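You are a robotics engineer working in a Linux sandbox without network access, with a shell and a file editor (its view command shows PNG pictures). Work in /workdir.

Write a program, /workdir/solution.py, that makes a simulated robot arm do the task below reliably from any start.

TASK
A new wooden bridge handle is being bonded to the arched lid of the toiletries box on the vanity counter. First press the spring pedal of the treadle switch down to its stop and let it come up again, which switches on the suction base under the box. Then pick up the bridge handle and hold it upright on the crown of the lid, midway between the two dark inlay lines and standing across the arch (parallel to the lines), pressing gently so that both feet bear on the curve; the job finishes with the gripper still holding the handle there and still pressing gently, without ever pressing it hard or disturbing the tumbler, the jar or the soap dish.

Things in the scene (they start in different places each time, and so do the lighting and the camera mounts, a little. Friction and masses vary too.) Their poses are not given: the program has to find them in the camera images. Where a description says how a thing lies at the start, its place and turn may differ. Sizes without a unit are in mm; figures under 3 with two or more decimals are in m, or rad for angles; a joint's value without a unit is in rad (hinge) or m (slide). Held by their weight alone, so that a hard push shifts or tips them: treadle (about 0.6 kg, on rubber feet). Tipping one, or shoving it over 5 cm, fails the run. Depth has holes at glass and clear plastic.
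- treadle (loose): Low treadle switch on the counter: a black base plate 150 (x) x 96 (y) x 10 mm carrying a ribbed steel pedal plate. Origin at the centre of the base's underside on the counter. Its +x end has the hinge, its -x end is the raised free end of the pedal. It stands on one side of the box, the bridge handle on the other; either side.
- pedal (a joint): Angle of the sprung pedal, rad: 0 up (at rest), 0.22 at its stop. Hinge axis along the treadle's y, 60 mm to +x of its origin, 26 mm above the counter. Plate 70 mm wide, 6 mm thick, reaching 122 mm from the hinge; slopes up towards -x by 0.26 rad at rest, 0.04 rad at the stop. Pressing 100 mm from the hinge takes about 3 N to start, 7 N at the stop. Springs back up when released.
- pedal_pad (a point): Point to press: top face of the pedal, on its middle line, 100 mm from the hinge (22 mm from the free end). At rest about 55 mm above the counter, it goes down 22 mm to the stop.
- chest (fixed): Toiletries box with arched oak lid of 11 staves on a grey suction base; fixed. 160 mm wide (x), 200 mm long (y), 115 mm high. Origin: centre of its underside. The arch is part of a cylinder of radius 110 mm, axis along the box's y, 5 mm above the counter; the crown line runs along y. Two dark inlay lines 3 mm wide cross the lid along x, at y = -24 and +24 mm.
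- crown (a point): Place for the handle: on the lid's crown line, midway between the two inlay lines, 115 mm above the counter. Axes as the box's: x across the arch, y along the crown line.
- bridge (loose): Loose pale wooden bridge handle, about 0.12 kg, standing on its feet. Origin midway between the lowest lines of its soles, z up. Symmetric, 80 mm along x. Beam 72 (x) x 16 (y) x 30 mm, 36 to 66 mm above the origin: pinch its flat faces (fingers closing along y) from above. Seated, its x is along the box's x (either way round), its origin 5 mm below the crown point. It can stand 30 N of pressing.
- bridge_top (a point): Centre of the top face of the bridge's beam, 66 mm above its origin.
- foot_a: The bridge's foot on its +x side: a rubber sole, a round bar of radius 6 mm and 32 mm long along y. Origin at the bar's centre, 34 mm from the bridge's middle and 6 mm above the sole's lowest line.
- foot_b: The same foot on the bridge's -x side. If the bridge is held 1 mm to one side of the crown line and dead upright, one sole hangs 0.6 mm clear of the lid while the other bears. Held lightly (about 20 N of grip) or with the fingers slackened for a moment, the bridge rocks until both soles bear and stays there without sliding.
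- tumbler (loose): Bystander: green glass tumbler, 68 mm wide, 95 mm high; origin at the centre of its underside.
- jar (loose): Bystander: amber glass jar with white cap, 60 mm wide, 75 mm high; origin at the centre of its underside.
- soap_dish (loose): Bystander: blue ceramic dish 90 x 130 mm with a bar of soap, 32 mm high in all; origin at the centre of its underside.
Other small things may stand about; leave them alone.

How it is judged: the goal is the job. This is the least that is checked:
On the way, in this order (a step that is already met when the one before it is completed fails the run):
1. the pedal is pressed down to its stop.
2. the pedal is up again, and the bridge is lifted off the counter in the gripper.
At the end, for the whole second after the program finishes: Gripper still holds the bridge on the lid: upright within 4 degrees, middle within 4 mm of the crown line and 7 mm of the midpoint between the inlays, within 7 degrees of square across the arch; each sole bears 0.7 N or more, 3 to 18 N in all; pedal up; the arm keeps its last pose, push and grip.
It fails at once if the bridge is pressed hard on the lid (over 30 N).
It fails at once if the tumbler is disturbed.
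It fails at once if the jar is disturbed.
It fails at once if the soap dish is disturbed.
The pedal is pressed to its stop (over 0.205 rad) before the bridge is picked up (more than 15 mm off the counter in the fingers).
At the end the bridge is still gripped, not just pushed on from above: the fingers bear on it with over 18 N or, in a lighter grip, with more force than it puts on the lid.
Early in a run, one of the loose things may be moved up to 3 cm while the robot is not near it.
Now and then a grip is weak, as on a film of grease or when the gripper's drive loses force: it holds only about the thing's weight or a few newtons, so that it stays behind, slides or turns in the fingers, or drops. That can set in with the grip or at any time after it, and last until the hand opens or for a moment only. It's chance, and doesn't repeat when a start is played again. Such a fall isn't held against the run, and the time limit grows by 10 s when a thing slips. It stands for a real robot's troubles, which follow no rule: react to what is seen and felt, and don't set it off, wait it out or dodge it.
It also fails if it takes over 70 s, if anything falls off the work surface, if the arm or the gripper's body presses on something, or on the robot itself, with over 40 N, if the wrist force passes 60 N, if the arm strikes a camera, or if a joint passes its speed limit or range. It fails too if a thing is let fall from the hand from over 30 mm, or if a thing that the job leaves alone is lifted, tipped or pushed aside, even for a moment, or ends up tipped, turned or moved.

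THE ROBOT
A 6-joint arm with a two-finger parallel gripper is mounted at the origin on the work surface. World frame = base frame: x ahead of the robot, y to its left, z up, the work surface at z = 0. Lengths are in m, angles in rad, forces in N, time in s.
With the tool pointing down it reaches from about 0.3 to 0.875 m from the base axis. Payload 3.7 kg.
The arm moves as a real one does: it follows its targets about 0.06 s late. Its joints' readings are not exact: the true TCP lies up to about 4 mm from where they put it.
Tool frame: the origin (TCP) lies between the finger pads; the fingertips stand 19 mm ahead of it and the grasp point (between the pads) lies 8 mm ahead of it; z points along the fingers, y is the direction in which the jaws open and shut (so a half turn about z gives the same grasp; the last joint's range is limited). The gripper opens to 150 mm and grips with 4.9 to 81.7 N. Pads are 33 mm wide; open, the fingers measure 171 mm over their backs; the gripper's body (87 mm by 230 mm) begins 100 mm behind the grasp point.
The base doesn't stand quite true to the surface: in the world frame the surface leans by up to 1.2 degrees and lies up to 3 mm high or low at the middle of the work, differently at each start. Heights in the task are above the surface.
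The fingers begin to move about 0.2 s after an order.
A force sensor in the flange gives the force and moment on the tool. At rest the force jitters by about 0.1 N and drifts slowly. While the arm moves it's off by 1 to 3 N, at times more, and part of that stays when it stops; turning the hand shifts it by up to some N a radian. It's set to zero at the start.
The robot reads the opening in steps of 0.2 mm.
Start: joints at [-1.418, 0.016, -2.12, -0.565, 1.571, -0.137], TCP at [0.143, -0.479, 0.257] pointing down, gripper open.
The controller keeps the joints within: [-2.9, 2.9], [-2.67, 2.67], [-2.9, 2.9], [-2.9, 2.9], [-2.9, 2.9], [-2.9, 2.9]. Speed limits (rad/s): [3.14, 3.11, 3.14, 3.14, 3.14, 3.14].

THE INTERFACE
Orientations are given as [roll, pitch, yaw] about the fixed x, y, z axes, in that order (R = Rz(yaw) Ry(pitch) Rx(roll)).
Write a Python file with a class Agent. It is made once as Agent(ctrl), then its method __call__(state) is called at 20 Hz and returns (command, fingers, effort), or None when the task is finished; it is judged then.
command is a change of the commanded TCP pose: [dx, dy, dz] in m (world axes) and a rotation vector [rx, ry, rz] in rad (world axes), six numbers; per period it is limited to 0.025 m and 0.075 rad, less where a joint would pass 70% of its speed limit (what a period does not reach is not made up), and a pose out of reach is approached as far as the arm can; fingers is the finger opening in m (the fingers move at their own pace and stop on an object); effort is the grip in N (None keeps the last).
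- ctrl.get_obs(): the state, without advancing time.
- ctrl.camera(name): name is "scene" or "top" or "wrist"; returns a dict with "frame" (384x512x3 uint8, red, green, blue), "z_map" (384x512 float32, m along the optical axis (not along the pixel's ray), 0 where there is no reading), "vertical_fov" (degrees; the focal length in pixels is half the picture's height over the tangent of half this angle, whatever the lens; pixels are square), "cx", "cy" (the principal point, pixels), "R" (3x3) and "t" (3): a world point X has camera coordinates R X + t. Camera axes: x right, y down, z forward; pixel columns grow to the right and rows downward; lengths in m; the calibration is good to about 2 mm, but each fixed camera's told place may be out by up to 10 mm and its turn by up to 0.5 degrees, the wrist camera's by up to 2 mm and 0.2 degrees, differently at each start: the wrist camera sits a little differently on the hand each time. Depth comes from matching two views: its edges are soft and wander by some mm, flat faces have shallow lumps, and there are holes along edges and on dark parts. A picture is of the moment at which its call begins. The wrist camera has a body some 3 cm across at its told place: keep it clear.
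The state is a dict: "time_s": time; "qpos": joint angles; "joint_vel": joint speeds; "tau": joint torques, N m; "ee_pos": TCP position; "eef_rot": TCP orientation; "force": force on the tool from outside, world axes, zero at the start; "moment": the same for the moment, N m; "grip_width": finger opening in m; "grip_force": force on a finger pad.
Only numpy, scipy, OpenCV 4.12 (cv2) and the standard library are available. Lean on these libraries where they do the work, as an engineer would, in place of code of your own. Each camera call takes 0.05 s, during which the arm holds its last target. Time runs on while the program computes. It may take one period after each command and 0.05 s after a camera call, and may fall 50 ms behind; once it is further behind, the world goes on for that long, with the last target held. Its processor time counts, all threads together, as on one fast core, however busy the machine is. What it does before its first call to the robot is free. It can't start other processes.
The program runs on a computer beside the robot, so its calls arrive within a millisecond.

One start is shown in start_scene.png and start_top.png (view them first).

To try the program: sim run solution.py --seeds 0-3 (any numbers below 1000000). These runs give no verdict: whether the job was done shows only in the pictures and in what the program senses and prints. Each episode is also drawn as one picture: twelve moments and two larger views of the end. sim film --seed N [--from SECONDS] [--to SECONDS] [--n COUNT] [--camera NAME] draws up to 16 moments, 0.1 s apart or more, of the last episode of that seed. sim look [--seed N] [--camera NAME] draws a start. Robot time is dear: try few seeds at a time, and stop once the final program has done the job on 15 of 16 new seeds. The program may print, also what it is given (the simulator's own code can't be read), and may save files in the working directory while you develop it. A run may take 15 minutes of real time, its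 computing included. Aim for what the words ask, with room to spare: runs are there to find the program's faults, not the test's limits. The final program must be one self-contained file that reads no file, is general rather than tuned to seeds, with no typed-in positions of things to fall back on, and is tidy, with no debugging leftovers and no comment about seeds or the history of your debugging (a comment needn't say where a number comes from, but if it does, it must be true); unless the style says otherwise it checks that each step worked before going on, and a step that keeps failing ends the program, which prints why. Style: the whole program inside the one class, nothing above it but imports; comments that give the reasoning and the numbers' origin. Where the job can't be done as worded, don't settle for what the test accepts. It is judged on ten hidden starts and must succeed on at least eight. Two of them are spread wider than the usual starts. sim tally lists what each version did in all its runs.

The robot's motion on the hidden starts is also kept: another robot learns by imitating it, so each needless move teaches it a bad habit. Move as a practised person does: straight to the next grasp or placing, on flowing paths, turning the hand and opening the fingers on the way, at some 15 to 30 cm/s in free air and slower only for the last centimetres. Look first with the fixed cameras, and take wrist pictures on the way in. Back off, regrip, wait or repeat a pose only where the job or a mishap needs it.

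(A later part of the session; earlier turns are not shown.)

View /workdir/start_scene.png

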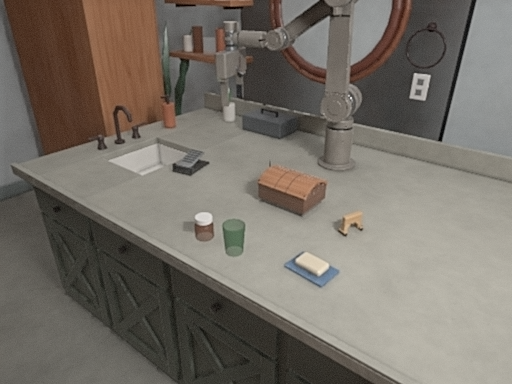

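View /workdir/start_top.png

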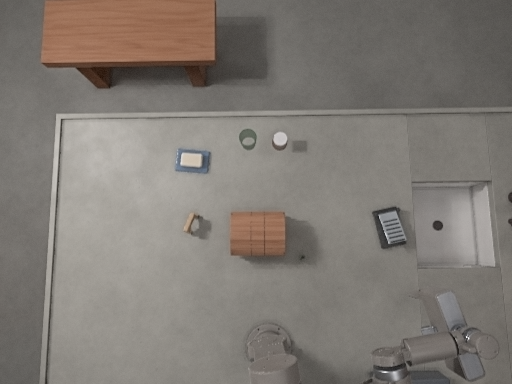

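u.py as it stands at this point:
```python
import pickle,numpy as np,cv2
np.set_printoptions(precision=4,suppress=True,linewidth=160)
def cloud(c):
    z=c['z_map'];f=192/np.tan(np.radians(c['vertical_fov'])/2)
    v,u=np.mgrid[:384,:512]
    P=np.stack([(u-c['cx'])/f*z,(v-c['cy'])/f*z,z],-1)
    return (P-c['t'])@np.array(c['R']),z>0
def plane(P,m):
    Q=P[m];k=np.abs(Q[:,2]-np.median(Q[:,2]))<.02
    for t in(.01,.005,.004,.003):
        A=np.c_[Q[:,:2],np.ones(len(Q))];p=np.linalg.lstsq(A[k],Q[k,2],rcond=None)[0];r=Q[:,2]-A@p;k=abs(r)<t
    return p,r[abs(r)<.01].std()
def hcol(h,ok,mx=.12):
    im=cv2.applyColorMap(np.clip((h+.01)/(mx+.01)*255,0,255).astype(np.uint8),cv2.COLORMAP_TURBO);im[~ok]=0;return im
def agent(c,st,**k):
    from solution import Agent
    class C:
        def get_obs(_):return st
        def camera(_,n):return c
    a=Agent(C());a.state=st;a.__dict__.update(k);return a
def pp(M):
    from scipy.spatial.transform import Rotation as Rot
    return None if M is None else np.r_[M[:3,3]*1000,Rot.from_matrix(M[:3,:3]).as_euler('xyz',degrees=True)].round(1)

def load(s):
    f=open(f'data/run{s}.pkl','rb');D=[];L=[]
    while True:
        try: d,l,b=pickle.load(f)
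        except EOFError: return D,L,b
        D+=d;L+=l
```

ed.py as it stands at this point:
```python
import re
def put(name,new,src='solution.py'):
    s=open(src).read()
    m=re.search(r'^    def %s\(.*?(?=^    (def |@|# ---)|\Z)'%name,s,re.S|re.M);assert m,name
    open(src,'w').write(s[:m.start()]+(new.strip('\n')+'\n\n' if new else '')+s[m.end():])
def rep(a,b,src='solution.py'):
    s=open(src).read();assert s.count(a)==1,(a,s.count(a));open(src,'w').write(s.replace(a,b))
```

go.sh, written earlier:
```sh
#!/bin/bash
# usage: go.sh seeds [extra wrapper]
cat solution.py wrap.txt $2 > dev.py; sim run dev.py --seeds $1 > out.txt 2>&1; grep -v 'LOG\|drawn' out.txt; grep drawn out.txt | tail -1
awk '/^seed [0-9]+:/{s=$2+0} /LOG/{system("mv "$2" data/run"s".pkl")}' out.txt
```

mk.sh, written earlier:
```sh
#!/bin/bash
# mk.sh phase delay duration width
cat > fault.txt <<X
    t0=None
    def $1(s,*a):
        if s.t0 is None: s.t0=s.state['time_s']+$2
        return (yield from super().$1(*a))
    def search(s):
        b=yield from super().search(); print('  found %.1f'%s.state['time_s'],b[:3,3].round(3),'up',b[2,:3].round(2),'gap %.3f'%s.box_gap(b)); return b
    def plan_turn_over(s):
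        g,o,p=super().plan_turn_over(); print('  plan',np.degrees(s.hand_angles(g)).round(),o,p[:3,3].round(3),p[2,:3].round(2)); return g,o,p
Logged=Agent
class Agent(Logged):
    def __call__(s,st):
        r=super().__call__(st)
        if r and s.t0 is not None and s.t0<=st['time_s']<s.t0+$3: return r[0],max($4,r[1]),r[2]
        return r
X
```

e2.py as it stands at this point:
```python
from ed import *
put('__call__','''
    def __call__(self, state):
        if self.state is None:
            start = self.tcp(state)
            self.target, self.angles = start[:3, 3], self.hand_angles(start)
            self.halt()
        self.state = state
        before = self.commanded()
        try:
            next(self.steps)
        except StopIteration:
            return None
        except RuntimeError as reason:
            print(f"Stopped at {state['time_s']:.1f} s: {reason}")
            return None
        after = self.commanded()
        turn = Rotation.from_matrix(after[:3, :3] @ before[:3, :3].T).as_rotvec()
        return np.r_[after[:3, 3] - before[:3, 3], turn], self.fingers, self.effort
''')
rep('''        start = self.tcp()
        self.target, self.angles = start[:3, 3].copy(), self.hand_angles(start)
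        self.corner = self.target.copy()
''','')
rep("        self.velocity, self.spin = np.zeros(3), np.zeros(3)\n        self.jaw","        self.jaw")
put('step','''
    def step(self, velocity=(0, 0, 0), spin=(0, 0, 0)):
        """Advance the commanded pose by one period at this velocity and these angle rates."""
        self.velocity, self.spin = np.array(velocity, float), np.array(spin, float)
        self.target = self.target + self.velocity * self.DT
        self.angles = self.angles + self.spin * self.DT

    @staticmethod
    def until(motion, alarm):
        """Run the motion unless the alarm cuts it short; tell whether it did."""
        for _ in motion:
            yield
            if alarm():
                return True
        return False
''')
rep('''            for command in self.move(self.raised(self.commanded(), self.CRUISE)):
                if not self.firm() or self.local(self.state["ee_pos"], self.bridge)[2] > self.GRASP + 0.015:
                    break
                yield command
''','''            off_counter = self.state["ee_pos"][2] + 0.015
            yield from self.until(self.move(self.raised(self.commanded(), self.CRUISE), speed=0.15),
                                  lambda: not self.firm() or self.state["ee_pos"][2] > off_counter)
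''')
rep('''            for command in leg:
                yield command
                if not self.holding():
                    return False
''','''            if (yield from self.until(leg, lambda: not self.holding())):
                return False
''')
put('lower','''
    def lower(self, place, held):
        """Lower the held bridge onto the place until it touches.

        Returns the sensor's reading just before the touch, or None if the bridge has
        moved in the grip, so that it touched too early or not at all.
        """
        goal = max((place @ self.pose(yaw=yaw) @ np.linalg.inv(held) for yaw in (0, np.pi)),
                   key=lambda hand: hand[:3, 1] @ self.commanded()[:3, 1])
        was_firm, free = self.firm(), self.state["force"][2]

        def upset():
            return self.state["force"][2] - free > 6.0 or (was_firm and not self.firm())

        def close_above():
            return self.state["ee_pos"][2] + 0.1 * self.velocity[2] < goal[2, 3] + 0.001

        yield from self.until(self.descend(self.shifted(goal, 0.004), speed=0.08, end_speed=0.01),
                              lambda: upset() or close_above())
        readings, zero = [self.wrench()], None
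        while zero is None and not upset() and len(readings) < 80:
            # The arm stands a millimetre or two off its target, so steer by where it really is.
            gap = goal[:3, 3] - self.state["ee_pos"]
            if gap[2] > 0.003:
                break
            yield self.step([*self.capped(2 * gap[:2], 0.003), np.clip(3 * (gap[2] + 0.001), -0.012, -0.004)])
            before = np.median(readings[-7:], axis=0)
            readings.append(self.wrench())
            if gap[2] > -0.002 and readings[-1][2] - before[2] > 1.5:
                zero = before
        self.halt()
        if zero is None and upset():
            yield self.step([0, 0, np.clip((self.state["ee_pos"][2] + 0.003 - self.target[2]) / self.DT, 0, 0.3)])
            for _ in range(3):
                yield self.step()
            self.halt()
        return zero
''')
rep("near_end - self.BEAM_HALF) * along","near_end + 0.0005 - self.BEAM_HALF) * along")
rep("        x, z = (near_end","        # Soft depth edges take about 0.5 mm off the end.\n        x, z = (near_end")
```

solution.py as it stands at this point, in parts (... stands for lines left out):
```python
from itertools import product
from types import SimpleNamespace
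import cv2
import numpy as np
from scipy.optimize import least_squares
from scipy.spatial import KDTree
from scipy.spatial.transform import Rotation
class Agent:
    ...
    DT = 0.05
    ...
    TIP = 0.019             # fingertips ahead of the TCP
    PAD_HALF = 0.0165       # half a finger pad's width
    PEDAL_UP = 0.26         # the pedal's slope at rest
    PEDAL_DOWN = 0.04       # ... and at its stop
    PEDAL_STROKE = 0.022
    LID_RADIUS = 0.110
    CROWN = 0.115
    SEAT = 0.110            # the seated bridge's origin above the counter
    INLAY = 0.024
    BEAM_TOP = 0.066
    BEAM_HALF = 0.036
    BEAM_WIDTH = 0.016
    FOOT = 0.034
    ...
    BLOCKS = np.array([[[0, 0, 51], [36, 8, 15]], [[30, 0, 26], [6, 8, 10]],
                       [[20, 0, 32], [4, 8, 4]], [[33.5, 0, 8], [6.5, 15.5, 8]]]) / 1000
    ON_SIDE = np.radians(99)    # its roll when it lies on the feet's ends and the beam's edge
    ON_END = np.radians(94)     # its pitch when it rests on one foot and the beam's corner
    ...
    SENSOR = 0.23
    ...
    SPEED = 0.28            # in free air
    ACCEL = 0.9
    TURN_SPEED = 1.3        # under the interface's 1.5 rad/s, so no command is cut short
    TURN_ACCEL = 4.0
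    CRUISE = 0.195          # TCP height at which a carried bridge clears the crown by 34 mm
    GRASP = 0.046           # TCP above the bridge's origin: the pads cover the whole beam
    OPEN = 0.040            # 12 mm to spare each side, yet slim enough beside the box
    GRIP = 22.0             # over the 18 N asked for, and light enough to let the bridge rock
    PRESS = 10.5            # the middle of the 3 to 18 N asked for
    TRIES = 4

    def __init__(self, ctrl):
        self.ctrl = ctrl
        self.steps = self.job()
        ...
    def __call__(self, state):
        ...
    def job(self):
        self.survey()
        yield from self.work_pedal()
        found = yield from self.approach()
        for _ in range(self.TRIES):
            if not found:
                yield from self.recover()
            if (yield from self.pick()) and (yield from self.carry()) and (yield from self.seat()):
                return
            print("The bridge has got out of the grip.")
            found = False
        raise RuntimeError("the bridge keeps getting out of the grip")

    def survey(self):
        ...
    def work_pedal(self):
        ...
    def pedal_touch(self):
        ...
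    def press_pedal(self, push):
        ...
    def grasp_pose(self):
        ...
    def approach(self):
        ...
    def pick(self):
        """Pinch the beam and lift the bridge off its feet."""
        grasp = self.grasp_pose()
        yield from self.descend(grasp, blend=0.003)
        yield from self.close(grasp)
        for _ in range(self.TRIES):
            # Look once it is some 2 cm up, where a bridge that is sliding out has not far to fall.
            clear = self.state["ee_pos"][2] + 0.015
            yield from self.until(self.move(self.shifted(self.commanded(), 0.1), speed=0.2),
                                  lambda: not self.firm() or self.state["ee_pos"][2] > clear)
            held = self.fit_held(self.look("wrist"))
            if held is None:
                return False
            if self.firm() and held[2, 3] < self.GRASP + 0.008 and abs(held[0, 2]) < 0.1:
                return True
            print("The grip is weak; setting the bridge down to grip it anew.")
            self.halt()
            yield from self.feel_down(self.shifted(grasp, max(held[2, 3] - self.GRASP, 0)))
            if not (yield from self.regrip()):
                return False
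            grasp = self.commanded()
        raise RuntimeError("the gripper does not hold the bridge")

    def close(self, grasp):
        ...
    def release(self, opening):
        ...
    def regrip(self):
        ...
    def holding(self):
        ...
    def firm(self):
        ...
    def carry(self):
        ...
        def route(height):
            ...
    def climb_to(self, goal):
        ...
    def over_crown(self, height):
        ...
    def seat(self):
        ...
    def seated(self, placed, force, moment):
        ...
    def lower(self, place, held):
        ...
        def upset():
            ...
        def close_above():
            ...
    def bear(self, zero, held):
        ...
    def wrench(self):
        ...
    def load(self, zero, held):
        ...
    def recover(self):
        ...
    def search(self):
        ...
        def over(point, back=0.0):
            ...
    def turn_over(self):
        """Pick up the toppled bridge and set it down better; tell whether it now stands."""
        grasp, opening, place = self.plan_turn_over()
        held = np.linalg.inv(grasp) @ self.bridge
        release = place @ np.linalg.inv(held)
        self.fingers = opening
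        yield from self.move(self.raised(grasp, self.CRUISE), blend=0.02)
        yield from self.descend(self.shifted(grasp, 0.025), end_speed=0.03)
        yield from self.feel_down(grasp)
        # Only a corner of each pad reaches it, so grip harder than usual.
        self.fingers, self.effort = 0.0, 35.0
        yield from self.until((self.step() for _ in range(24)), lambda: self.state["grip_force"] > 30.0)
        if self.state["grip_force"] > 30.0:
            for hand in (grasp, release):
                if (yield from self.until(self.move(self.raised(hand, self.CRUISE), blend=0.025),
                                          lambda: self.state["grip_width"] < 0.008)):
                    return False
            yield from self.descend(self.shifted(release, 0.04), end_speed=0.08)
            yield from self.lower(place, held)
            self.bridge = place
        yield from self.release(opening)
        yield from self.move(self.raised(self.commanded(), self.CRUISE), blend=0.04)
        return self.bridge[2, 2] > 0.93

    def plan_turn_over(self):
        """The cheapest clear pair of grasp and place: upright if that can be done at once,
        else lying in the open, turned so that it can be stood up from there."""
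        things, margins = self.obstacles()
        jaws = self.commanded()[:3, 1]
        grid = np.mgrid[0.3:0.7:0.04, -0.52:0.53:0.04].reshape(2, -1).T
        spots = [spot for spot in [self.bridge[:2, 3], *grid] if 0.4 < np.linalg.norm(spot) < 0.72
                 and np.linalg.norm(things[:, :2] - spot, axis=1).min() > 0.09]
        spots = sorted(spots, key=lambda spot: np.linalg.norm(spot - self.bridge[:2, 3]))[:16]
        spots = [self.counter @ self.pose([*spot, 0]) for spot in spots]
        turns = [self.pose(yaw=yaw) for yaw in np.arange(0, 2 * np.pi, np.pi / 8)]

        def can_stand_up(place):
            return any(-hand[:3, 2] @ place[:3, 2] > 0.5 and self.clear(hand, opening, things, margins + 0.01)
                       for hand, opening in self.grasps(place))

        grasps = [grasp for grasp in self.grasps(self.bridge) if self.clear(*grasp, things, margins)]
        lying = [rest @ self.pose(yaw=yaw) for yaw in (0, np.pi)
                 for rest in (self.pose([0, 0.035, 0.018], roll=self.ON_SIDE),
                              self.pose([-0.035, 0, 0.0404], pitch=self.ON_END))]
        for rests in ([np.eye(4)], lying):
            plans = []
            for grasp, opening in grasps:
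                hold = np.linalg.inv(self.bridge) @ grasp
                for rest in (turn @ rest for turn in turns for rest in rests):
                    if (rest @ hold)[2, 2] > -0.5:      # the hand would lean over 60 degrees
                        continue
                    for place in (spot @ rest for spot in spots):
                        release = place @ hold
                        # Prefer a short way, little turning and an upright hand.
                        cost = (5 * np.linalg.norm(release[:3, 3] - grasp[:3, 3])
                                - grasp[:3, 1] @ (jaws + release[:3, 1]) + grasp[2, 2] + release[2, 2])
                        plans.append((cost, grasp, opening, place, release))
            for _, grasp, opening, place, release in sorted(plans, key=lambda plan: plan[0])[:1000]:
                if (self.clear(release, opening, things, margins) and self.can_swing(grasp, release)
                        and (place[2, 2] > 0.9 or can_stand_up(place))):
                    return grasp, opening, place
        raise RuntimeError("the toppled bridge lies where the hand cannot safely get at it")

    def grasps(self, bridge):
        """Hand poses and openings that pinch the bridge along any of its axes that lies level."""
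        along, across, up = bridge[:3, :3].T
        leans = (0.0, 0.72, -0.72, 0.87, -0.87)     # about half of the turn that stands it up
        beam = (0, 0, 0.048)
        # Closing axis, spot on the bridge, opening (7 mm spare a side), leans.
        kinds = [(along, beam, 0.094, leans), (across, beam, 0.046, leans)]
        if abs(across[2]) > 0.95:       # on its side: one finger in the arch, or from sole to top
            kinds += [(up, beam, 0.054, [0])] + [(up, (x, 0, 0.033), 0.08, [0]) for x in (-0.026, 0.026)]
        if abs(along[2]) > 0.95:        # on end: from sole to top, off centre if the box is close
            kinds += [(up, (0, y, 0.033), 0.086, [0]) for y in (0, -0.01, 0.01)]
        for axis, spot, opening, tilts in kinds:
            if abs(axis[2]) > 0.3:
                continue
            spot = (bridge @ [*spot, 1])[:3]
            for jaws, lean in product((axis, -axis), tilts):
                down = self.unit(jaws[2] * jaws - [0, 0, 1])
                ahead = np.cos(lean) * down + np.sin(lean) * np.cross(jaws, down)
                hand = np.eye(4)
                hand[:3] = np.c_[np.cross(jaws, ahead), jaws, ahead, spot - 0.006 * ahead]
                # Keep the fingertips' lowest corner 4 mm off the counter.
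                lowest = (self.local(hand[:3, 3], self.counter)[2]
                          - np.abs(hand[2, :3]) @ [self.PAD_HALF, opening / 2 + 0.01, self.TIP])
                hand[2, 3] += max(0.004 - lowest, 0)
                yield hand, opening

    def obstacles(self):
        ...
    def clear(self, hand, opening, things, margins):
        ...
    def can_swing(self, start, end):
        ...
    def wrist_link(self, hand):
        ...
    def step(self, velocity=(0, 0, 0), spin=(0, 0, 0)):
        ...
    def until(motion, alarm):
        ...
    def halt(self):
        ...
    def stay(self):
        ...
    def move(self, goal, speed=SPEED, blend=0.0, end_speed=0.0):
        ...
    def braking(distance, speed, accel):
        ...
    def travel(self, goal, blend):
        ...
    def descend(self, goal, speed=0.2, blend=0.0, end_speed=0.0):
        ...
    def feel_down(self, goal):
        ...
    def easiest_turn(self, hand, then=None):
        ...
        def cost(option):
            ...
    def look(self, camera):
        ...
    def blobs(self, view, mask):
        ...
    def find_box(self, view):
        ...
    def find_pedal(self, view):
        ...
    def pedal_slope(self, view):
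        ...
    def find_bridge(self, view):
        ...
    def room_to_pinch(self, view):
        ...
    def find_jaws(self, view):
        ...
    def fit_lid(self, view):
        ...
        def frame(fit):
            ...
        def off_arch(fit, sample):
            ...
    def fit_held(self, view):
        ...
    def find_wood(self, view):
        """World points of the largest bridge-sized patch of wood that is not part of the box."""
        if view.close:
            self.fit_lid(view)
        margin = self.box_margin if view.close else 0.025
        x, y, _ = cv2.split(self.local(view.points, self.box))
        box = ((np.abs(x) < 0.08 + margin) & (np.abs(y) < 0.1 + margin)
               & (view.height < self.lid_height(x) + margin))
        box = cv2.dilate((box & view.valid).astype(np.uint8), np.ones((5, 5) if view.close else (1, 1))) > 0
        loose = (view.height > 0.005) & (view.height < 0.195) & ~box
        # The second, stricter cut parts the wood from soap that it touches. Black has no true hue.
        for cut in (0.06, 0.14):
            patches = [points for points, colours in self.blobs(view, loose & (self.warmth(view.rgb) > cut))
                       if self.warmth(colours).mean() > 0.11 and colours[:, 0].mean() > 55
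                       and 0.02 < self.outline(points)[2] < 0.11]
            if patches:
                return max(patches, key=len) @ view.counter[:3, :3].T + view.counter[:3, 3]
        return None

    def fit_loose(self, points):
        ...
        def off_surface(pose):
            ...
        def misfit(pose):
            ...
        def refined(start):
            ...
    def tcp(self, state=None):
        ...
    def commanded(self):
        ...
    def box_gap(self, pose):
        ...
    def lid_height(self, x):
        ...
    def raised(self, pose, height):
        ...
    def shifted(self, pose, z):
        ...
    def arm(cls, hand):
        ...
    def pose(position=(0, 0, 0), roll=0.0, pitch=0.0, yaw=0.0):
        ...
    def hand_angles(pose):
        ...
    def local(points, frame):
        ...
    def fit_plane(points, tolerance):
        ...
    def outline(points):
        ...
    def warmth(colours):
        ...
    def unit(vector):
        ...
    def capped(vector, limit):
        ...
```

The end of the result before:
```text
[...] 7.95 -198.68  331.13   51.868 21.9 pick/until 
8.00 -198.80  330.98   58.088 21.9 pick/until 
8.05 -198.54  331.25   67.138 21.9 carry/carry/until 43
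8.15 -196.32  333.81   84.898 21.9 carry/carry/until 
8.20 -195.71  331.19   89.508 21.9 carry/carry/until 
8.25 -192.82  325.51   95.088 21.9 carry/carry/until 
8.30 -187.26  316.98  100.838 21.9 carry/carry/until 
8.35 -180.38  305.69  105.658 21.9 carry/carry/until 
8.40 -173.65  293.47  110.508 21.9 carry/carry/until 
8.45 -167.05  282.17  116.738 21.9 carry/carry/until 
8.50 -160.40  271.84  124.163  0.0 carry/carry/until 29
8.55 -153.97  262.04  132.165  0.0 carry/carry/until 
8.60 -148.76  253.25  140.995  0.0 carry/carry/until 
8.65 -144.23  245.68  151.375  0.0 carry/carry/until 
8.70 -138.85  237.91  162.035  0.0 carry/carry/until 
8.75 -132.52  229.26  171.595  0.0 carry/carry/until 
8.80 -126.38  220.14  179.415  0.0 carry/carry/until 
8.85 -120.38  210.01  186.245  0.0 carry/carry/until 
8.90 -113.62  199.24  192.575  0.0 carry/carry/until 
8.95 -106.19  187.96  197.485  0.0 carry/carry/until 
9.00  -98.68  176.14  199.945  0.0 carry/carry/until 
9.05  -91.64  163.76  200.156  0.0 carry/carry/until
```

```bash
cd /workdir; cat > v3.py <<'E'
from u import *
ims=[]
for s in(12,19):
  D,L,b=load(s)
  a=agent(D[0][3],D[0][2]);a.survey()
  for fn,n,st,c,k in D:
    if fn=='search':
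      g=agent(c,st,**k,box_margin=.004);v=g.look(n);w=g.find_wood(v);print(n,st['time_s'],st['ee_pos'],None if w is None else (len(w),w.mean(0)))
      if n=='wrist':ims.append(c['frame'][:,:,::-1])
  c=agent(D[-1][3],D[-1][2],box=b,overviews=a.overviews,box_margin=.004,target=L[-1][1],angles=np.array([0,0,-.3]))
  v=c.look('wrist');c.bridge=c.fit_loose(c.find_wood(v));print(pp(np.linalg.inv(c.box)@c.bridge))
  T,m=c.obstacles()
  for h,o in c.grasps(c.bridge):
    k=m<.01;P=c.local(T,h);d=(abs(P-[0,0,-.04])-[.0165,o/2+.012,.059]).max(1);print(pp(h),o,c.wrist_link(h) is not None,c.clear(h,o,T[k],m[k]),c.clear(h,o,T[~k],m[~k]),d[k].min().round(4),d[~k].min().round(4))
ims+=[ims[0]*0]*9
cv2.imwrite('a.png',np.vstack([np.hstack(ims[i:i+3]) for i in(0,3,6)]))
E
python3 v3.py
```

View /workdir/a.png

```text
wrist 10.6 [ 0.587  -0.0553  0.2329] None
top 10.65 [ 0.5869 -0.0553  0.2328] (69, array([ 0.1179, -0.9338,  0.0222]))
wrist 14.15 [ 0.0785 -0.7906  0.2342] None
scene 14.2 [ 0.076  -0.7942  0.2341] None
wrist 17.85 [ 0.585  -0.0624  0.2378] (852, array([ 0.4646, -0.111 ,  0.0629]))
wrist 18.7 [ 0.4419 -0.102   0.2354] (1971, array([ 0.4735, -0.1288,  0.0595]))
[-89.5 -96.2   0.2  -0.9   0.2 -46. ]
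[ 473.8 -133.4   60.3  179.3    0.    25.3] 0.094 True False True -0.0134 0.0822
[ 470.2 -135.1   58.8  179.1  -41.2   25.9] 0.094 False False False -0.0109 0.0677
[ 477.4 -131.7   58.8  179.1   41.2   24.7] 0.094 True False True -0.0163 0.0623
[ 469.7 -135.4   58.1  179.   -49.8   26.1] 0.094 False False False -0.0105 0.0573
[ 478.  -131.5   58.1  179.    49.8   24.5] 0.094 True False False -0.0165 0.0689
[ 473.8 -133.4   60.3 -179.3    0.  -154.7] 0.094 True False True -0.0134 0.0822
[ 477.4 -131.7   58.8 -179.1  -41.2 -155.3] 0.094 True False True -0.0163 0.0623
[ 470.2 -135.1   58.8 -179.1   41.2 -154.1] 0.094 False False False -0.0109 0.0677
[ 478.  -131.5   58.1 -179.   -49.8 -155.5] 0.094 False False False -0.0165 0.0689
[ 469.7 -135.4   58.1 -179.    49.8 -153.9] 0.094 False False False -0.0105 0.0573
[ 473.9 -133.5   60.3 -179.8    0.   115.3] 0.046 True False True -0.015 0.0891
[ 475.5 -137.    58.8 -179.8  -41.3  115.1] 0.046 False False False -0.0146 0.0701
[ 472.2 -129.9   58.8 -179.8   41.3  115.4] 0.046 True False False -0.0128 0.0577
[ 475.8 -137.6   58.1 -179.7  -49.8  115.1] 0.046 False False False -0.0155 0.0805
[ 471.9 -129.3   58.1 -179.7   49.8  115.5] 0.046 False False False -0.0134 0.0563
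[ 473.9 -133.5   60.3  179.8    0.   -64.7] 0.046 True False True -0.015 0.0891
[ 472.2 -129.9   58.8  179.8  -41.3  -64.6] 0.046 True False False -0.0128 0.0577
[ 475.5 -137.    58.8  179.8   41.3  -64.9] 0.046 True False True -0.0146 0.0701
[ 471.9 -129.3   58.1  179.7  -49.8  -64.5] 0.046 False False False -0.0134 0.0563
[ 475.8 -137.6   58.1  179.7   49.8  -64.9] 0.046 True False True -0.0155 0.0805
wrist 9.9 [0.6235 0.1085 0.2324] (3756, array([0.6549, 0.1898, 0.0259]))
wrist 10.5 [0.6251 0.1892 0.237 ] (3626, array([0.6545, 0.191 , 0.0259]))
[-63.1 166.6  17.9  98.3   0.2  51.6]
[654.8 184.4  31.1 179.    0.  116.1] 0.094 True False False -0.0124 0.0169
[656.6 180.9  37.3 178.6 -41.2 117. ] 0.094 True False False -0.0163 0.017
[653.1 188.   37.3 178.6  41.2 115.2] 0.094 True False False -0.0084 0.0167
[656.8 180.3  37.  178.4 -49.8 117.3] 0.094 True False False -0.0162 0.0167
[652.8 188.5  37.  178.4  49.8 114.9] 0.094 True False False -0.0084 0.0167
[ 654.8  184.4   31.1 -179.     0.   -63.9] 0.094 True False False -0.0124 0.0169
[ 653.1  188.    37.3 -178.6  -41.2  -64.8] 0.094 True False False -0.0084 0.0167
[ 656.6  180.9   37.3 -178.6   41.2  -63. ] 0.094 True False False -0.0163 0.017
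[ 652.8  188.5   37.  -178.4  -49.8  -65.1] 0.094 True False False -0.0084 0.0167
[ 656.8  180.3   37.  -178.4   49.8  -62.7] 0.094 True False False -0.0162 0.0167
[ 655.3  183.7   35.4 -171.5    0.    26.2] 0.054 True False True -0.0022 0.0598
[ 655.3  183.7   35.4  171.5    0.  -153.8] 0.054 False False False -0.0022 0.0598
[ 625.4  185.5   36.8 -171.5    0.    26.2] 0.08 True False True -0.0158 0.0858
[ 625.4  185.5   36.8  171.5    0.  -153.8] 0.08 False False False -0.0158 0.0858
[ 672.1  208.4   37.9 -171.5    0.    26.2] 0.08 True False False 0.0119 0.0338
[ 672.1  208.4   37.9  171.5    0.  -153.8] 0.08 False False False 0.0119 0.0338
```

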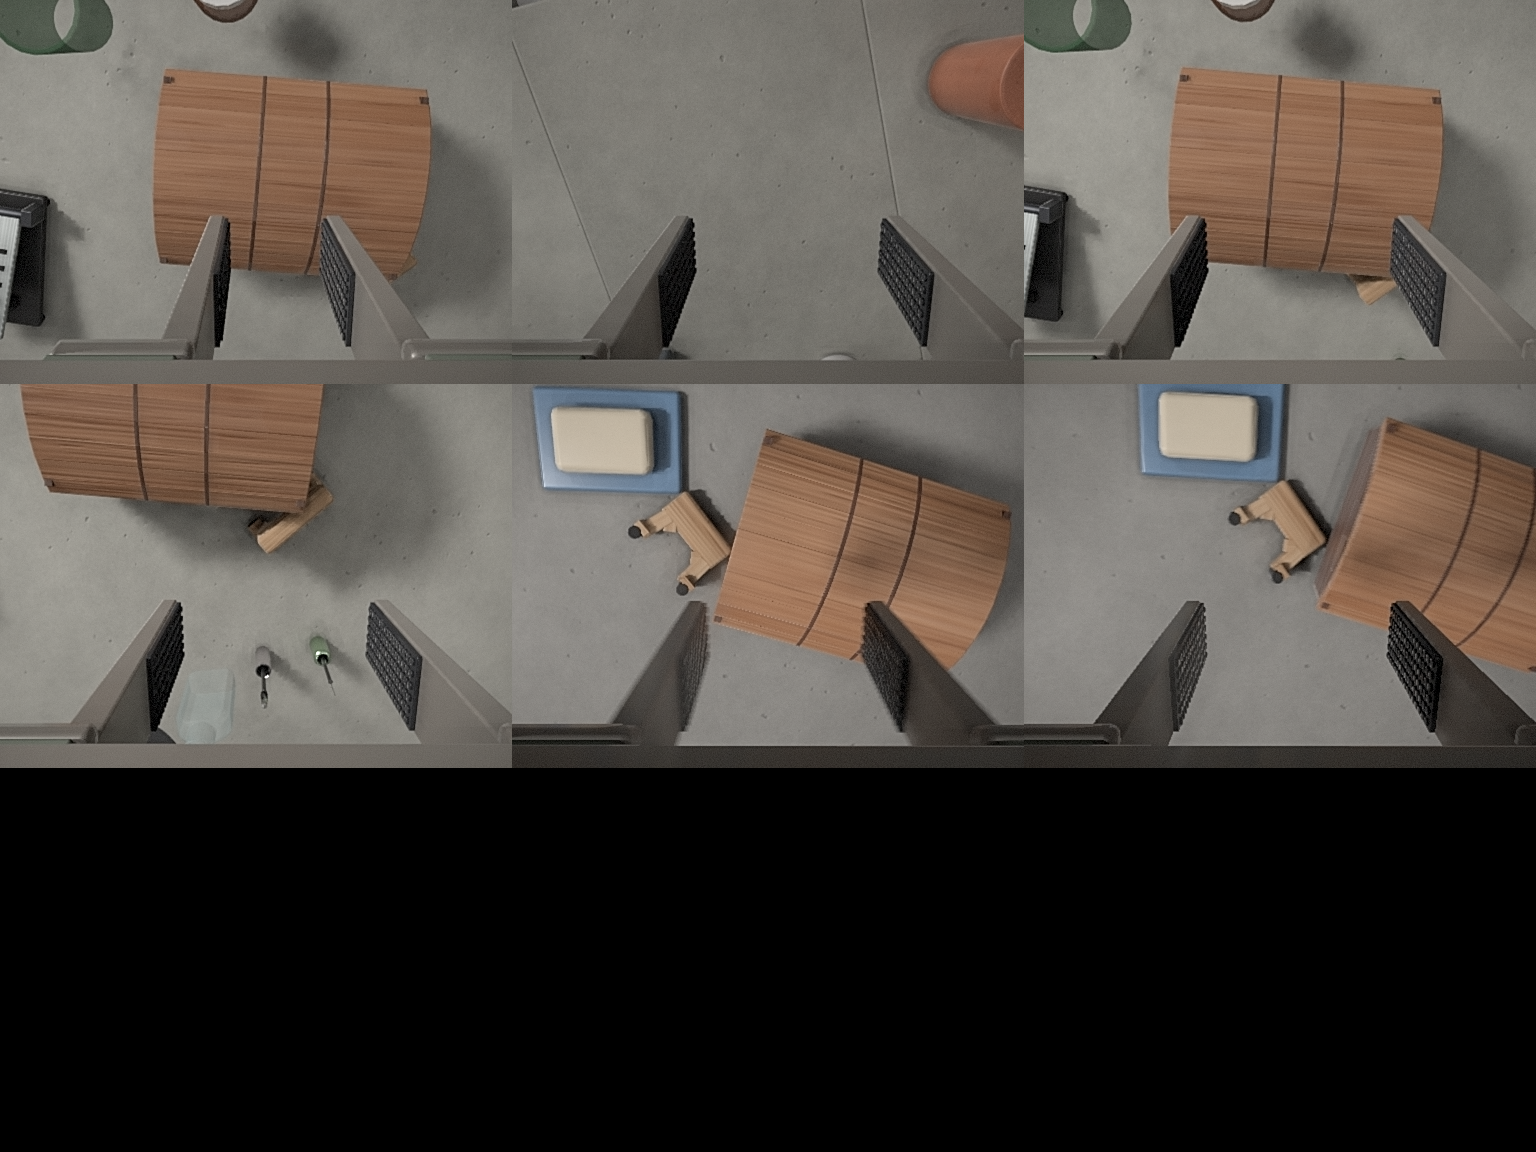

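```bash
cd /workdir; cat > e10.py <<'E'
from ed import *
s=open('solution.py').read();i=s.index("        if abs(across[2]) > 0.95:");j=s.index("        for axis, spot, opening")
s=s[:i]+'''        # Further grasps, from straight above, for fetching it out of a tight spot.
        if abs(across[2]) > 0.95:       # on its side: through the arch, sole to top, or by a foot
            kinds.append((up, beam, 0.054, [0]))
            kinds += [(up, (x, 0, 0.033), 0.08, [0]) for x in (-0.026, 0.026)]
            kinds += [(along, (x, 0, 0.005), 0.03, [0]) for x in (-0.033, 0.033)]
        elif abs(along[2]) > 0.95:      # on end: sole to top
            kinds += [(up, (0, y, 0.033), 0.086, [0]) for y in (0, -0.01, 0.01)]
        elif up[2] > 0.95:              # standing: by one end of the beam
            kinds += [(across, (x, 0, 0.048), 0.026, [0]) for x in (-0.04, 0.04)]
'''+s[j:]
open('solution.py','w').write(s)
rep("(7 mm spare a side)","(5 to 10 mm spare a side)")
rep('''        loose = (view.height > 0.005) & (view.height < 0.195) & ~box
''','''        # It can only have bounced some way from where it was carried.
        route = (self.box[:2, 3] + self.overviews[0][1][:2, 3]) / 2
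        nearby = np.linalg.norm(view.points[..., :2] - route, axis=2) < 0.45
        loose = nearby & (view.height > 0.005) & (view.height < 0.195) & ~box
''')
rep("the toppled bridge lies where","the bridge lies where")
rep('''                        cost = (5 * np.linalg.norm(release[:3, 3] - grasp[:3, 3])
''','''                        cost = (5 * np.linalg.norm(release[:3, 3] - grasp[:3, 3]) + 40 * abs(hold[0, 3])
''')
rep("Prefer a short way, little turning","Prefer a short way, a central grip, little turning")
rep('''            if not self.holding''','''XX''') if False else None
rep("return self.bridge[2, 2] > 0.93","return self.bridge is place and place[2, 2] > 0.9")
E
python3 e10.py; python3 v3.py | grep 'True True True'; ./go.sh 19 fault.txt; ./mk.sh carry 0.4 0.5 0.018; ./go.sh 12 fault.txt
```

```text
seed 19: ran (38.04 s, 0.69 s of it while the program computed)
  peaks (forces smoothed over 0.04 s; joint_speed as a share of its limit): {'wrist_N': 19.8, 'joint_speed': 0.57}
  printed:
    The grip weakened on the way.
    The bridge has got out of the grip.
      found 10.5 [0.634 0.227 0.025] up [ 0.02  0.99 -0.14] gap 0.066
    The bridge cannot be pinched as it is; setting it up in the open.
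      plan [  1.   0. -64.] 0.03 [0.526 0.352 0.025] [ 0.02  0.99 -0.16]
      found 18.9 [0.528 0.35  0.024] up [ 0.02  0.99 -0.15] gap 0.186
    The bridge cannot be pinched as it is; setting it up in the open.
      plan [ -1. -41. 115.] 0.094 [0.54  0.28  0.007] [0.02 0.   1.  ]
    Done: -0.1 mm across, -1.5 mm along, tilt 0.1 deg, turn +0.1 deg, soles 4.8 N and 5.1 N.
1 run
seed 19 drawn, picture: /workdir/pics/film_42_19.png
seed 12: ran (24.83 s, 0.33 s of it while the program computed)
  peaks (forces smoothed over 0.04 s; joint_speed as a share of its limit): {'wrist_N': 17.71, 'joint_speed': 0.57}
  printed:
    The grip weakened on the way.
    The bridge has got out of the grip.
      found 11.5 [ 0.474 -0.134  0.006] up [-0.01 -0.    1.  ] gap 0.010
    The bridge cannot be pinched as it is; setting it up in the open.
      plan [  0.   0. -64.] 0.026 [ 0.46  -0.24   0.007] [-0.01 -0.01  1.  ]
    Done: +0.3 mm across, -0.3 mm along, tilt 0.4 deg, turn -0.1 deg, soles 4.7 N and 5.1 N.
1 run
seed 12 drawn, picture: /workdir/pics/film_43_12.png
Traceback (most recent call last):
  File "/workdir/v3.py", line 8, in <module>
    g=agent(c,st,**k,box_margin=.004);v=g.look(n);w=g.find_wood(v);print(n,st['time_s'],st['ee_pos'],None if w is None else (len(w),w.mean(0)))
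                                                    ~~~~~~~~~~~^^^
  File "/workdir/solution.py", line 868, in find_wood
    route = (self.box[:2, 3] + self.overviews[0][1][:2, 3]) / 2
                               ~~~~~~~~~~~~~~^^^
IndexError: list index out of range
```

```bash
cd /workdir; python3 - <<'E'
from ed import *
rep('''            yield from self.lower(place, held)
''','''            for _ in range(self.TRIES):
                if (yield from self.lower(place, held)) is not None:
                    break
''')
rep("# Only a corner of each pad reaches it,","# Only a corner of each pad may reach it,")
rep("# over the 18 N asked for, and light enough to let the bridge rock","# over the 18 N asked for, yet near the 20 N of a light hold")
s=open('solution.py').read().rstrip()+'\n';open('solution.py','w').write(s)
E
sed -n '/--- motion/,/def find_box/p' solution.py; sim run solution.py --seeds 100-107
```

```text
    # ------------------------------------------------------------------ motion

    def step(self, velocity=(0, 0, 0), spin=(0, 0, 0)):
        """Advance the commanded pose by one period at this velocity and these angle rates."""
        velocity, spin = np.array(velocity, float), np.array(spin, float)
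        # The controller cuts a command short at joint speeds of 2.18 rad/s, and the target kept
        # here would no longer be its own: so slow down first.
        ahead = self.pose(self.target + velocity * self.DT, *(self.angles + spin * self.DT + [np.pi, 0, 0]))
        fastest = np.abs(self.arm(ahead)[0] - self.arm(self.commanded())[0]).max() / self.DT
        share = 1.8 / max(fastest, 1.8)
        self.velocity, self.spin = share * velocity, share * spin
        self.target = self.target + self.velocity * self.DT
        self.angles = self.angles + self.spin * self.DT

    @staticmethod
    def until(motion, alarm):
        """Run the motion unless the alarm cuts it short; tell whether it did."""
        for _ in motion:
            yield
            if alarm():
                return True
        return False

    def halt(self):
        """Let the next move start from rest at the present target."""
        self.velocity, self.spin, self.corner = np.zeros(3), np.zeros(3), self.target.copy()

    def stay(self):
        """Stop a descent where the hand is, not at the lower target that it lags behind."""
        self.target = self.target + [0, 0, np.clip(self.state["ee_pos"][2] - self.target[2], 0, 0.012)]
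        self.halt()

    def move(self, goal, speed=SPEED, blend=0.0, end_speed=0.0):
        """Follow the line from the last goal to this one, turning the hand on the way.

        With a blend, return that far short of the goal and still moving. The next move
        brakes onto its own line while it speeds up along it, which rounds the corner.
        """
        end, angles = goal[:3, 3], self.hand_angles(goal)
        start = self.corner if np.linalg.norm(end - self.corner) > 0.005 else self.target
        line = self.unit(end - start)
        self.corner = end.copy()
        while True:
            gap, turn = end - self.target, angles - self.angles
            along, angle = gap @ line, np.linalg.norm(turn)
            aside = gap - along * line
            off = np.linalg.norm(aside)
            if np.linalg.norm(gap) <= max(blend, end_speed * self.DT, 0.0004) and angle <= 0.003 + 4 * blend:
                return
            sideways = self.braking(off, self.SPEED, self.ACCEL)
            pace = min(speed, np.sqrt(self.SPEED ** 2 - 0.8 * sideways ** 2),
                       np.hypot(end_speed, self.braking(abs(along), speed, self.ACCEL)))
            # Arrive no sooner than the hand is turned and on the line, and spread a small
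            # turn over most of the way.
            needed = max(angle / self.TURN_SPEED, 0.15 + 2 * np.sqrt(off / self.ACCEL) if off > 0.001 else 0)
            pace = min(pace, abs(along) / max(needed, self.DT))
            rate = min(self.braking(angle, self.TURN_SPEED, self.TURN_ACCEL),
                       0.1 + 1.5 * angle * self.SPEED / max(abs(along), 1e-6))
            change = np.sign(along) * pace * line + sideways * self.unit(aside) - self.velocity
            forward = (change @ line) * line
            limit = self.ACCEL * self.DT
            yield self.step(
                self.velocity + self.capped(forward, limit) + self.capped(change - forward, 1.5 * limit),
                self.spin + self.capped(self.unit(turn) * rate - self.spin, self.TURN_ACCEL * self.DT))

    @staticmethod
    def braking(distance, speed, accel):
        """The speed from which 2/3 of the acceleration stops in the distance, eased at the end."""
        return min(speed, np.sqrt(4 / 3 * accel * distance), distance / 0.08)

    def travel(self, goal, blend):
        """A long move, bowed outwards if it would pass the arm's inner reach of 0.3 m."""
        line = goal[:3, 3] - self.corner
        share = -(self.corner[:2] @ line[:2]) / max(line[:2] @ line[:2], 1e-9)
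        nearest = self.corner + share * line
        if 0.1 < share < 0.9 and np.linalg.norm(nearest[:2]) < 0.31:
            nearest[:2] = 0.33 * self.unit(nearest[:2])
            yaw = self.angles[2] + share * (self.hand_angles(goal)[2] - self.angles[2])
            yield from self.move(self.pose(nearest, np.pi, 0, yaw), blend=0.07)
        yield from self.move(goal, blend=blend)

    def descend(self, goal, speed=0.2, blend=0.0, end_speed=0.0):
        """Swing onto the vertical through the goal and come down it."""
        self.corner = goal[:3, 3] + [0, 0, 1]
        yield from self.move(goal, speed, blend, end_speed)

    def feel_down(self, goal):
        """Go down slowly to the goal, or only until something is felt to bear."""
        free = self.state["force"][2]
        if (yield from self.until(self.move(goal, speed=0.03), lambda: self.state["force"][2] - free > 6.0)):
            self.stay()

    def easiest_turn(self, hand, then=None):
        """This hand pose or its half-turned twin: whichever needs less turning, counting the
        turn onwards to `then`. The last joint stands at the bearing less the yaw."""
        def cost(option):
            yaw = self.hand_angles(option)[2]
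            last_joint = np.arctan2(option[1, 3], option[0, 3]) - yaw
            onward = 0 if then is None else abs(np.arctan(then[1, 0] / then[0, 0]) - yaw)
            return abs(last_joint) > 2.6, onward + (abs(yaw - self.angles[2]) + abs(last_joint)) / 2
        return min(hand, hand @ self.pose(yaw=np.pi), key=cost)

    # ------------------------------------------------------------------ vision

    def look(self, camera):
        """A picture as world points with their heights above the counter it shows."""
        hand = self.tcp(self.ctrl.get_obs())
        shot = self.ctrl.camera(camera)
        depth = shot["z_map"]
        scale = depth * np.float32(np.tan(np.radians(shot["vertical_fov"]) / 2) / 192)
        points = np.dstack([(self.cols - np.float32(shot["cx"])) * scale,
                            (self.rows - np.float32(shot["cy"])) * scale, depth])
        to_world = np.transpose(shot["R"])
        points = cv2.transform(points, np.c_[to_world, -to_world @ shot["t"]])
        x, y, z = cv2.split(points)
        valid = (depth > 0) & (x > 0.1) & (x * x + y * y < 0.95 ** 2)
        floor = points[::4, ::4][(valid & (np.abs(z) < 0.03))[::4, ::4]]
        if len(floor) < 200:
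            raise RuntimeError(f"the {camera} camera does not show the counter")
        # About three times each camera's measured depth noise on the bare counter.
        noise = 0.003 if camera == "wrist" else 0.010
        a, b, c = self.fit_plane(floor, noise)[0].tolist()
        self.counter = self.pose([0, 0, c], roll=b, pitch=-a)
        return SimpleNamespace(points=points, height=z - (a * x + b * y + c), valid=valid, holes=depth == 0,
                               rgb=shot["frame"], hand=hand, counter=self.counter, noise=noise,
                               close=camera == "wrist")

    def blobs(self, view, mask):
        """For each connected patch of the mask: points in the counter's frame, and colours."""
        count, labels, stats, _ = cv2.connectedComponentsWithStats(
            (mask & view.valid).astype(np.uint8), connectivity=4)
        for label in range(1, count):
            left, top, width, height, area = stats[label]
            if area >= (300 if view.close else 25):
                window = np.s_[top:top + height, left:left + width]
                inside = labels[window] == label
                yield self.local(view.points[window][inside], view.counter), view.rgb[window][inside]

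    def find_box(self, view):
seed 100: ran (12.5 s)
  peaks (forces smoothed over 0.04 s; joint_speed as a share of its limit): {'wrist_N': 18.62, 'joint_speed': 0.34}
  printed:
    Done: -0.2 mm across, -2.6 mm along, tilt 0.2 deg, turn +0.1 deg, soles 4.9 N and 4.7 N.
seed 101: ran (14.5 s)
  peaks (forces smoothed over 0.04 s; joint_speed as a share of its limit): {'wrist_N': 15.32, 'joint_speed': 0.27}
  printed:
    Done: -0.1 mm across, +0.6 mm along, tilt 0.1 deg, turn +0.2 deg, soles 5.2 N and 4.8 N.
seed 102: ran (15.65 s)
  peaks (forces smoothed over 0.04 s; joint_speed as a share of its limit): {'wrist_N': 16.8, 'joint_speed': 0.37}
  printed:
    Done: +0.3 mm across, +0.6 mm along, tilt 0.3 deg, turn +0.0 deg, soles 6.0 N and 4.3 N.
seed 103: ran (12.2 s)
  peaks (forces smoothed over 0.04 s; joint_speed as a share of its limit): {'wrist_N': 15.75, 'joint_speed': 0.42}
  printed:
    Done: -0.1 mm across, +0.2 mm along, tilt 0.1 deg, turn -0.0 deg, soles 5.7 N and 5.9 N.
seed 104: ran (13.5 s)
  peaks (forces smoothed over 0.04 s; joint_speed as a share of its limit): {'wrist_N': 17.19, 'joint_speed': 0.28}
  printed:
    Done: -0.3 mm across, +0.3 mm along, tilt 0.1 deg, turn +0.0 deg, soles 4.3 N and 5.8 N.
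seed 105: ran (15.65 s)
  peaks (forces smoothed over 0.04 s; joint_speed as a share of its limit): {'wrist_N': 21.43, 'joint_speed': 0.4}
  printed:
    Done: -0.0 mm across, +0.8 mm along, tilt 0.3 deg, turn +0.0 deg, soles 5.7 N and 4.3 N.
seed 106: ran (14.3 s)
  peaks (forces smoothed over 0.04 s; joint_speed as a share of its limit): {'wrist_N': 17.08, 'joint_speed': 0.36}
  printed:
    Done: +0.0 mm across, -0.8 mm along, tilt 0.1 deg, turn -0.0 deg, soles 5.4 N and 4.3 N.
seed 107: ran (14.65 s)
  peaks (forces smoothed over 0.04 s; joint_speed as a share of its limit): {'wrist_N': 20.95, 'joint_speed': 0.32}
  printed:
    Done: +0.3 mm across, +0.5 mm along, tilt 0.3 deg, turn -0.1 deg, soles 4.5 N and 5.5 N.
seed 100 drawn, picture: /workdir/pics/film_51_100.png
seed 101 drawn, picture: /workdir/pics/film_51_101.png
seed 102 drawn, picture: /workdir/pics/film_51_102.png
seed 103 drawn, picture: /workdir/pics/film_51_103.png
seed 104 drawn, picture: /workdir/pics/film_51_104.png
seed 105 drawn, picture: /workdir/pics/film_51_105.png
seed 106 drawn, picture: /workdir/pics/film_51_106.png
seed 107 drawn, picture: /workdir/pics/film_51_107.png
8 run
```

```bash
cd /workdir; sim run solution.py --seeds 108-115 | grep -v drawn; sim tally; python3 - <<'E'
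import cv2,glob,numpy as np
I=[cv2.imread(glob.glob(f'pics/film_*_{s}.png')[0]) for s in range(100,116)]
T=[np.hstack([cv2.resize(i[675:,80:540],(270,264)),cv2.resize(i[770:1050,760:1120],(230,264))]) for i in I]
cv2.imwrite('a.png',np.vstack([np.hstack(T[i:i+4]) for i in range(0,16,4)]))
E
```

View /workdir/a.png

```text
seed 108: ran (14.2 s)
  peaks (forces smoothed over 0.04 s; joint_speed as a share of its limit): {'wrist_N': 15.32, 'joint_speed': 0.36}
  printed:
    Done: +0.3 mm across, +0.6 mm along, tilt 0.2 deg, turn -0.0 deg, soles 5.1 N and 5.4 N.
seed 109: ran (12.45 s)
  peaks (forces smoothed over 0.04 s; joint_speed as a share of its limit): {'wrist_N': 19.26, 'joint_speed': 0.47}
  printed:
    Done: -0.0 mm across, -0.5 mm along, tilt 0.2 deg, turn +0.1 deg, soles 5.6 N and 5.6 N.
seed 110: ran (12.6 s)
  peaks (forces smoothed over 0.04 s; joint_speed as a share of its limit): {'wrist_N': 18.7, 'joint_speed': 0.57}
  printed:
    The grip weakened on the way.
    Done: -0.1 mm across, -0.9 mm along, tilt 0.3 deg, turn -0.0 deg, soles 3.8 N and 5.3 N.
seed 111: ran (14.15 s)
  peaks (forces smoothed over 0.04 s; joint_speed as a share of its limit): {'wrist_N': 18.77, 'joint_speed': 0.27}
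  printed:
    Done: -0.1 mm across, +0.2 mm along, tilt 0.1 deg, turn -0.0 deg, soles 4.7 N and 5.9 N.
seed 112: ran (13.3 s)
  peaks (forces smoothed over 0.04 s; joint_speed as a share of its limit): {'wrist_N': 18.54, 'joint_speed': 0.27}
  printed:
    Done: +0.0 mm across, -1.4 mm along, tilt 0.1 deg, turn +0.0 deg, soles 4.4 N and 6.4 N.
seed 113: ran (14.45 s)
  peaks (forces smoothed over 0.04 s; joint_speed as a share of its limit): {'wrist_N': 18.96, 'joint_speed': 0.45}
  printed:
    Done: +0.3 mm across, +0.6 mm along, tilt 0.3 deg, turn +0.1 deg, soles 5.6 N and 4.3 N.
seed 114: ran (13.25 s)
  peaks (forces smoothed over 0.04 s; joint_speed as a share of its limit): {'wrist_N': 16.71, 'joint_speed': 0.33}
  printed:
    Done: -0.0 mm across, +0.3 mm along, tilt 0.3 deg, turn -0.1 deg, soles 4.6 N and 5.6 N.
seed 115: ran (16.6 s)
  peaks (forces smoothed over 0.04 s; joint_speed as a share of its limit): {'wrist_N': 19.99, 'joint_speed': 0.36}
  printed:
    Done: -0.3 mm across, -0.5 mm along, tilt 0.2 deg, turn -0.0 deg, soles 5.6 N and 4.5 N.
8 run
versions 1-8: 29 runs
version 9, dev.py: 1 runs, on seeds 12; peak wrist force 18 N, highest fall 102 mm, largest shift of a thing to be left alone 0 mm
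version 10, dev.py: 1 runs, on seeds 14; peak wrist force 20 N, highest fall 0 mm, largest shift of a thing to be left alone 0 mm
version 11, dev.py: 1 runs, on seeds 15; peak wrist force 21 N, highest fall 0 mm, largest shift of a thing to be left alone 0 mm
version 12, dev.py: 1 runs, on seeds 16; peak wrist force 21 N, highest fall 0 mm, largest shift of a thing to be left alone 0 mm
version 13, dev.py: 1 runs, on seeds 17; peak wrist force 19 N, highest fall 0 mm, largest shift of a thing to be left alone 0 mm
version 14, dev.py: 1 runs, on seeds 12; peak wrist force 18 N, highest fall 102 mm, largest shift of a thing to be left alone 0 mm
version 15, dev.py: 3 runs, on seeds 18-20; peak wrist force 20 N, highest fall 88 mm, largest shift of a thing to be left alone 3 mm
version 16, dev.py: 1 runs, on seeds 12; peak wrist force 18 N, highest fall 67 mm, largest shift of a thing to be left alone 0 mm
version 17, dev.py: 2 runs, on seeds 18-19; peak wrist force 20 N, highest fall 75 mm, largest shift of a thing to be left alone 0 mm
version 18, dev.py: 1 runs, on seeds 19; peak wrist force 20 N, highest fall 75 mm, largest shift of a thing to be left alone 0 mm
version 19, dev.py: 1 runs, on seeds 12; peak wrist force 18 N, highest fall 67 mm, largest shift of a thing to be left alone 0 mm
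version 20, solution.py as it stands: 16 runs, on seeds 100-115; peak wrist force 21 N, highest fall 0 mm, largest shift of a thing to be left alone 0 mm
```

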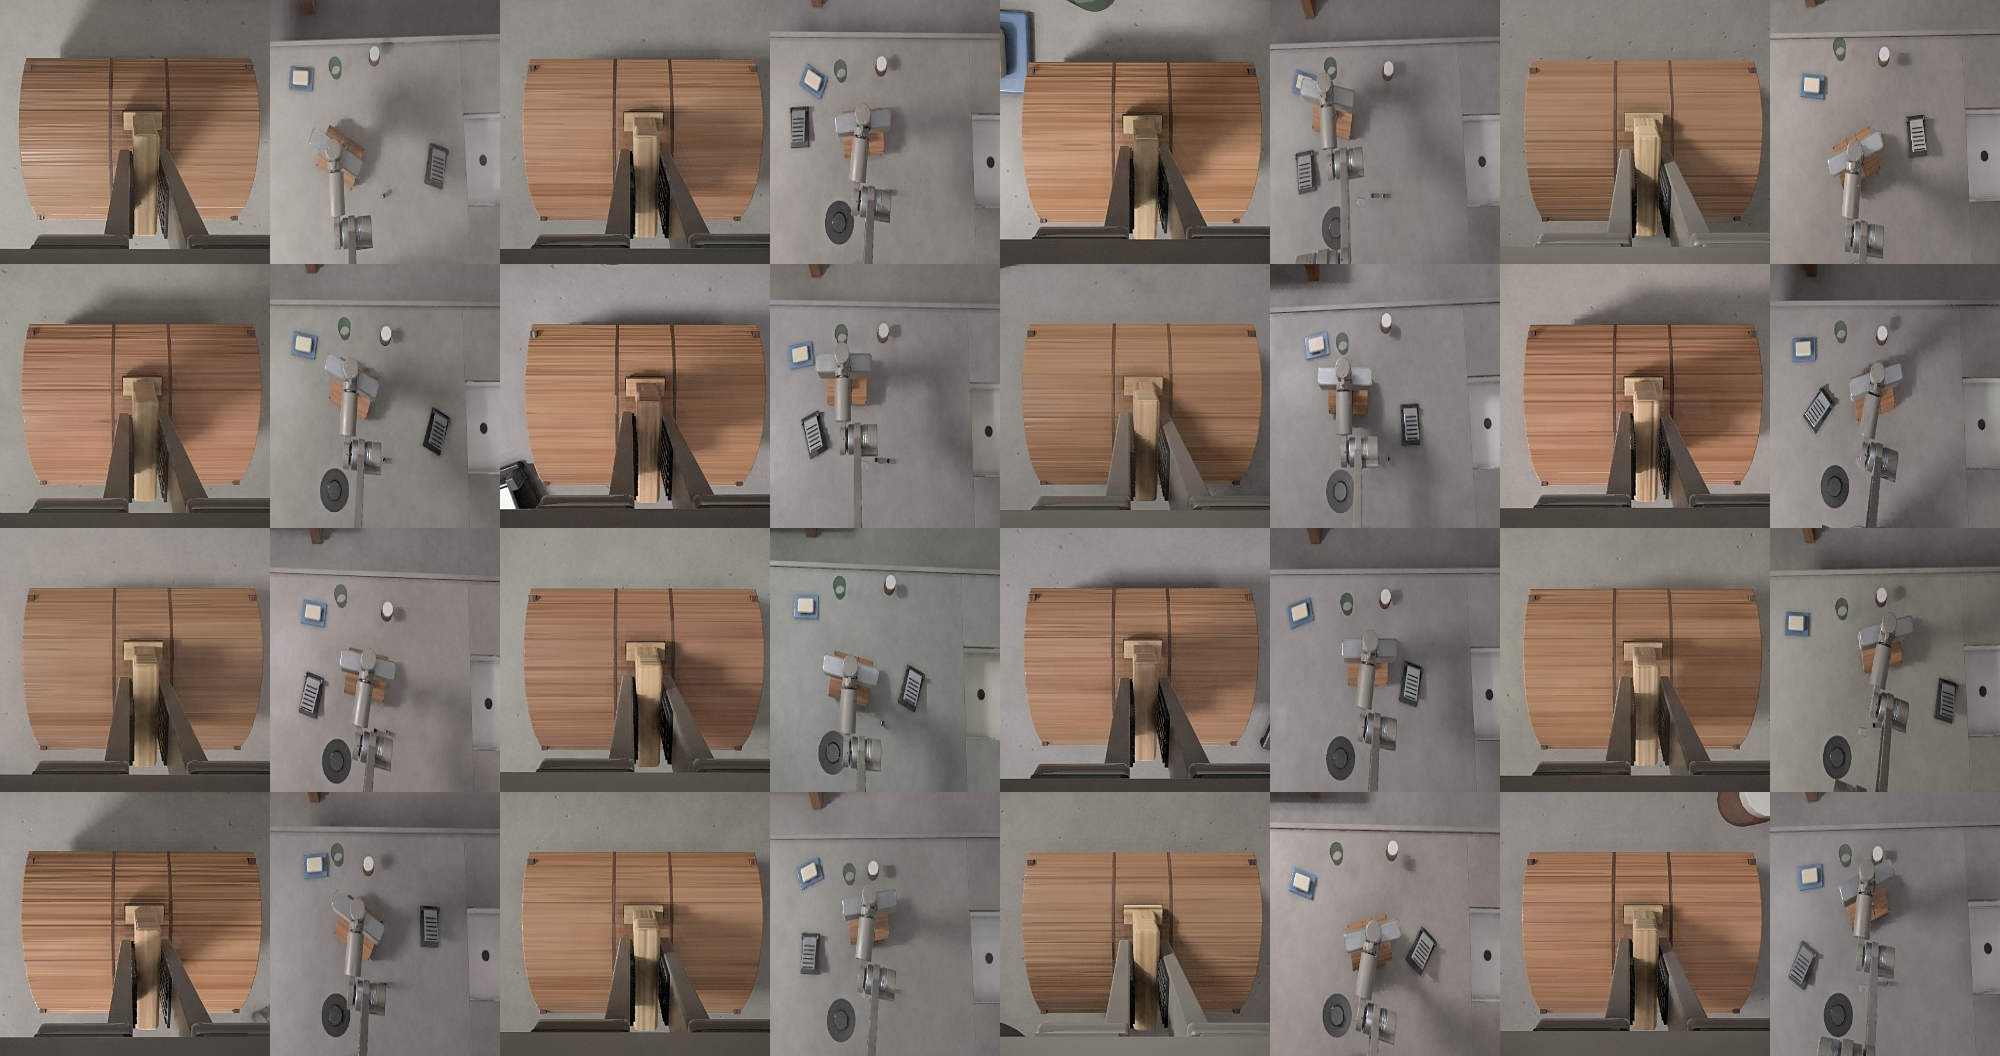

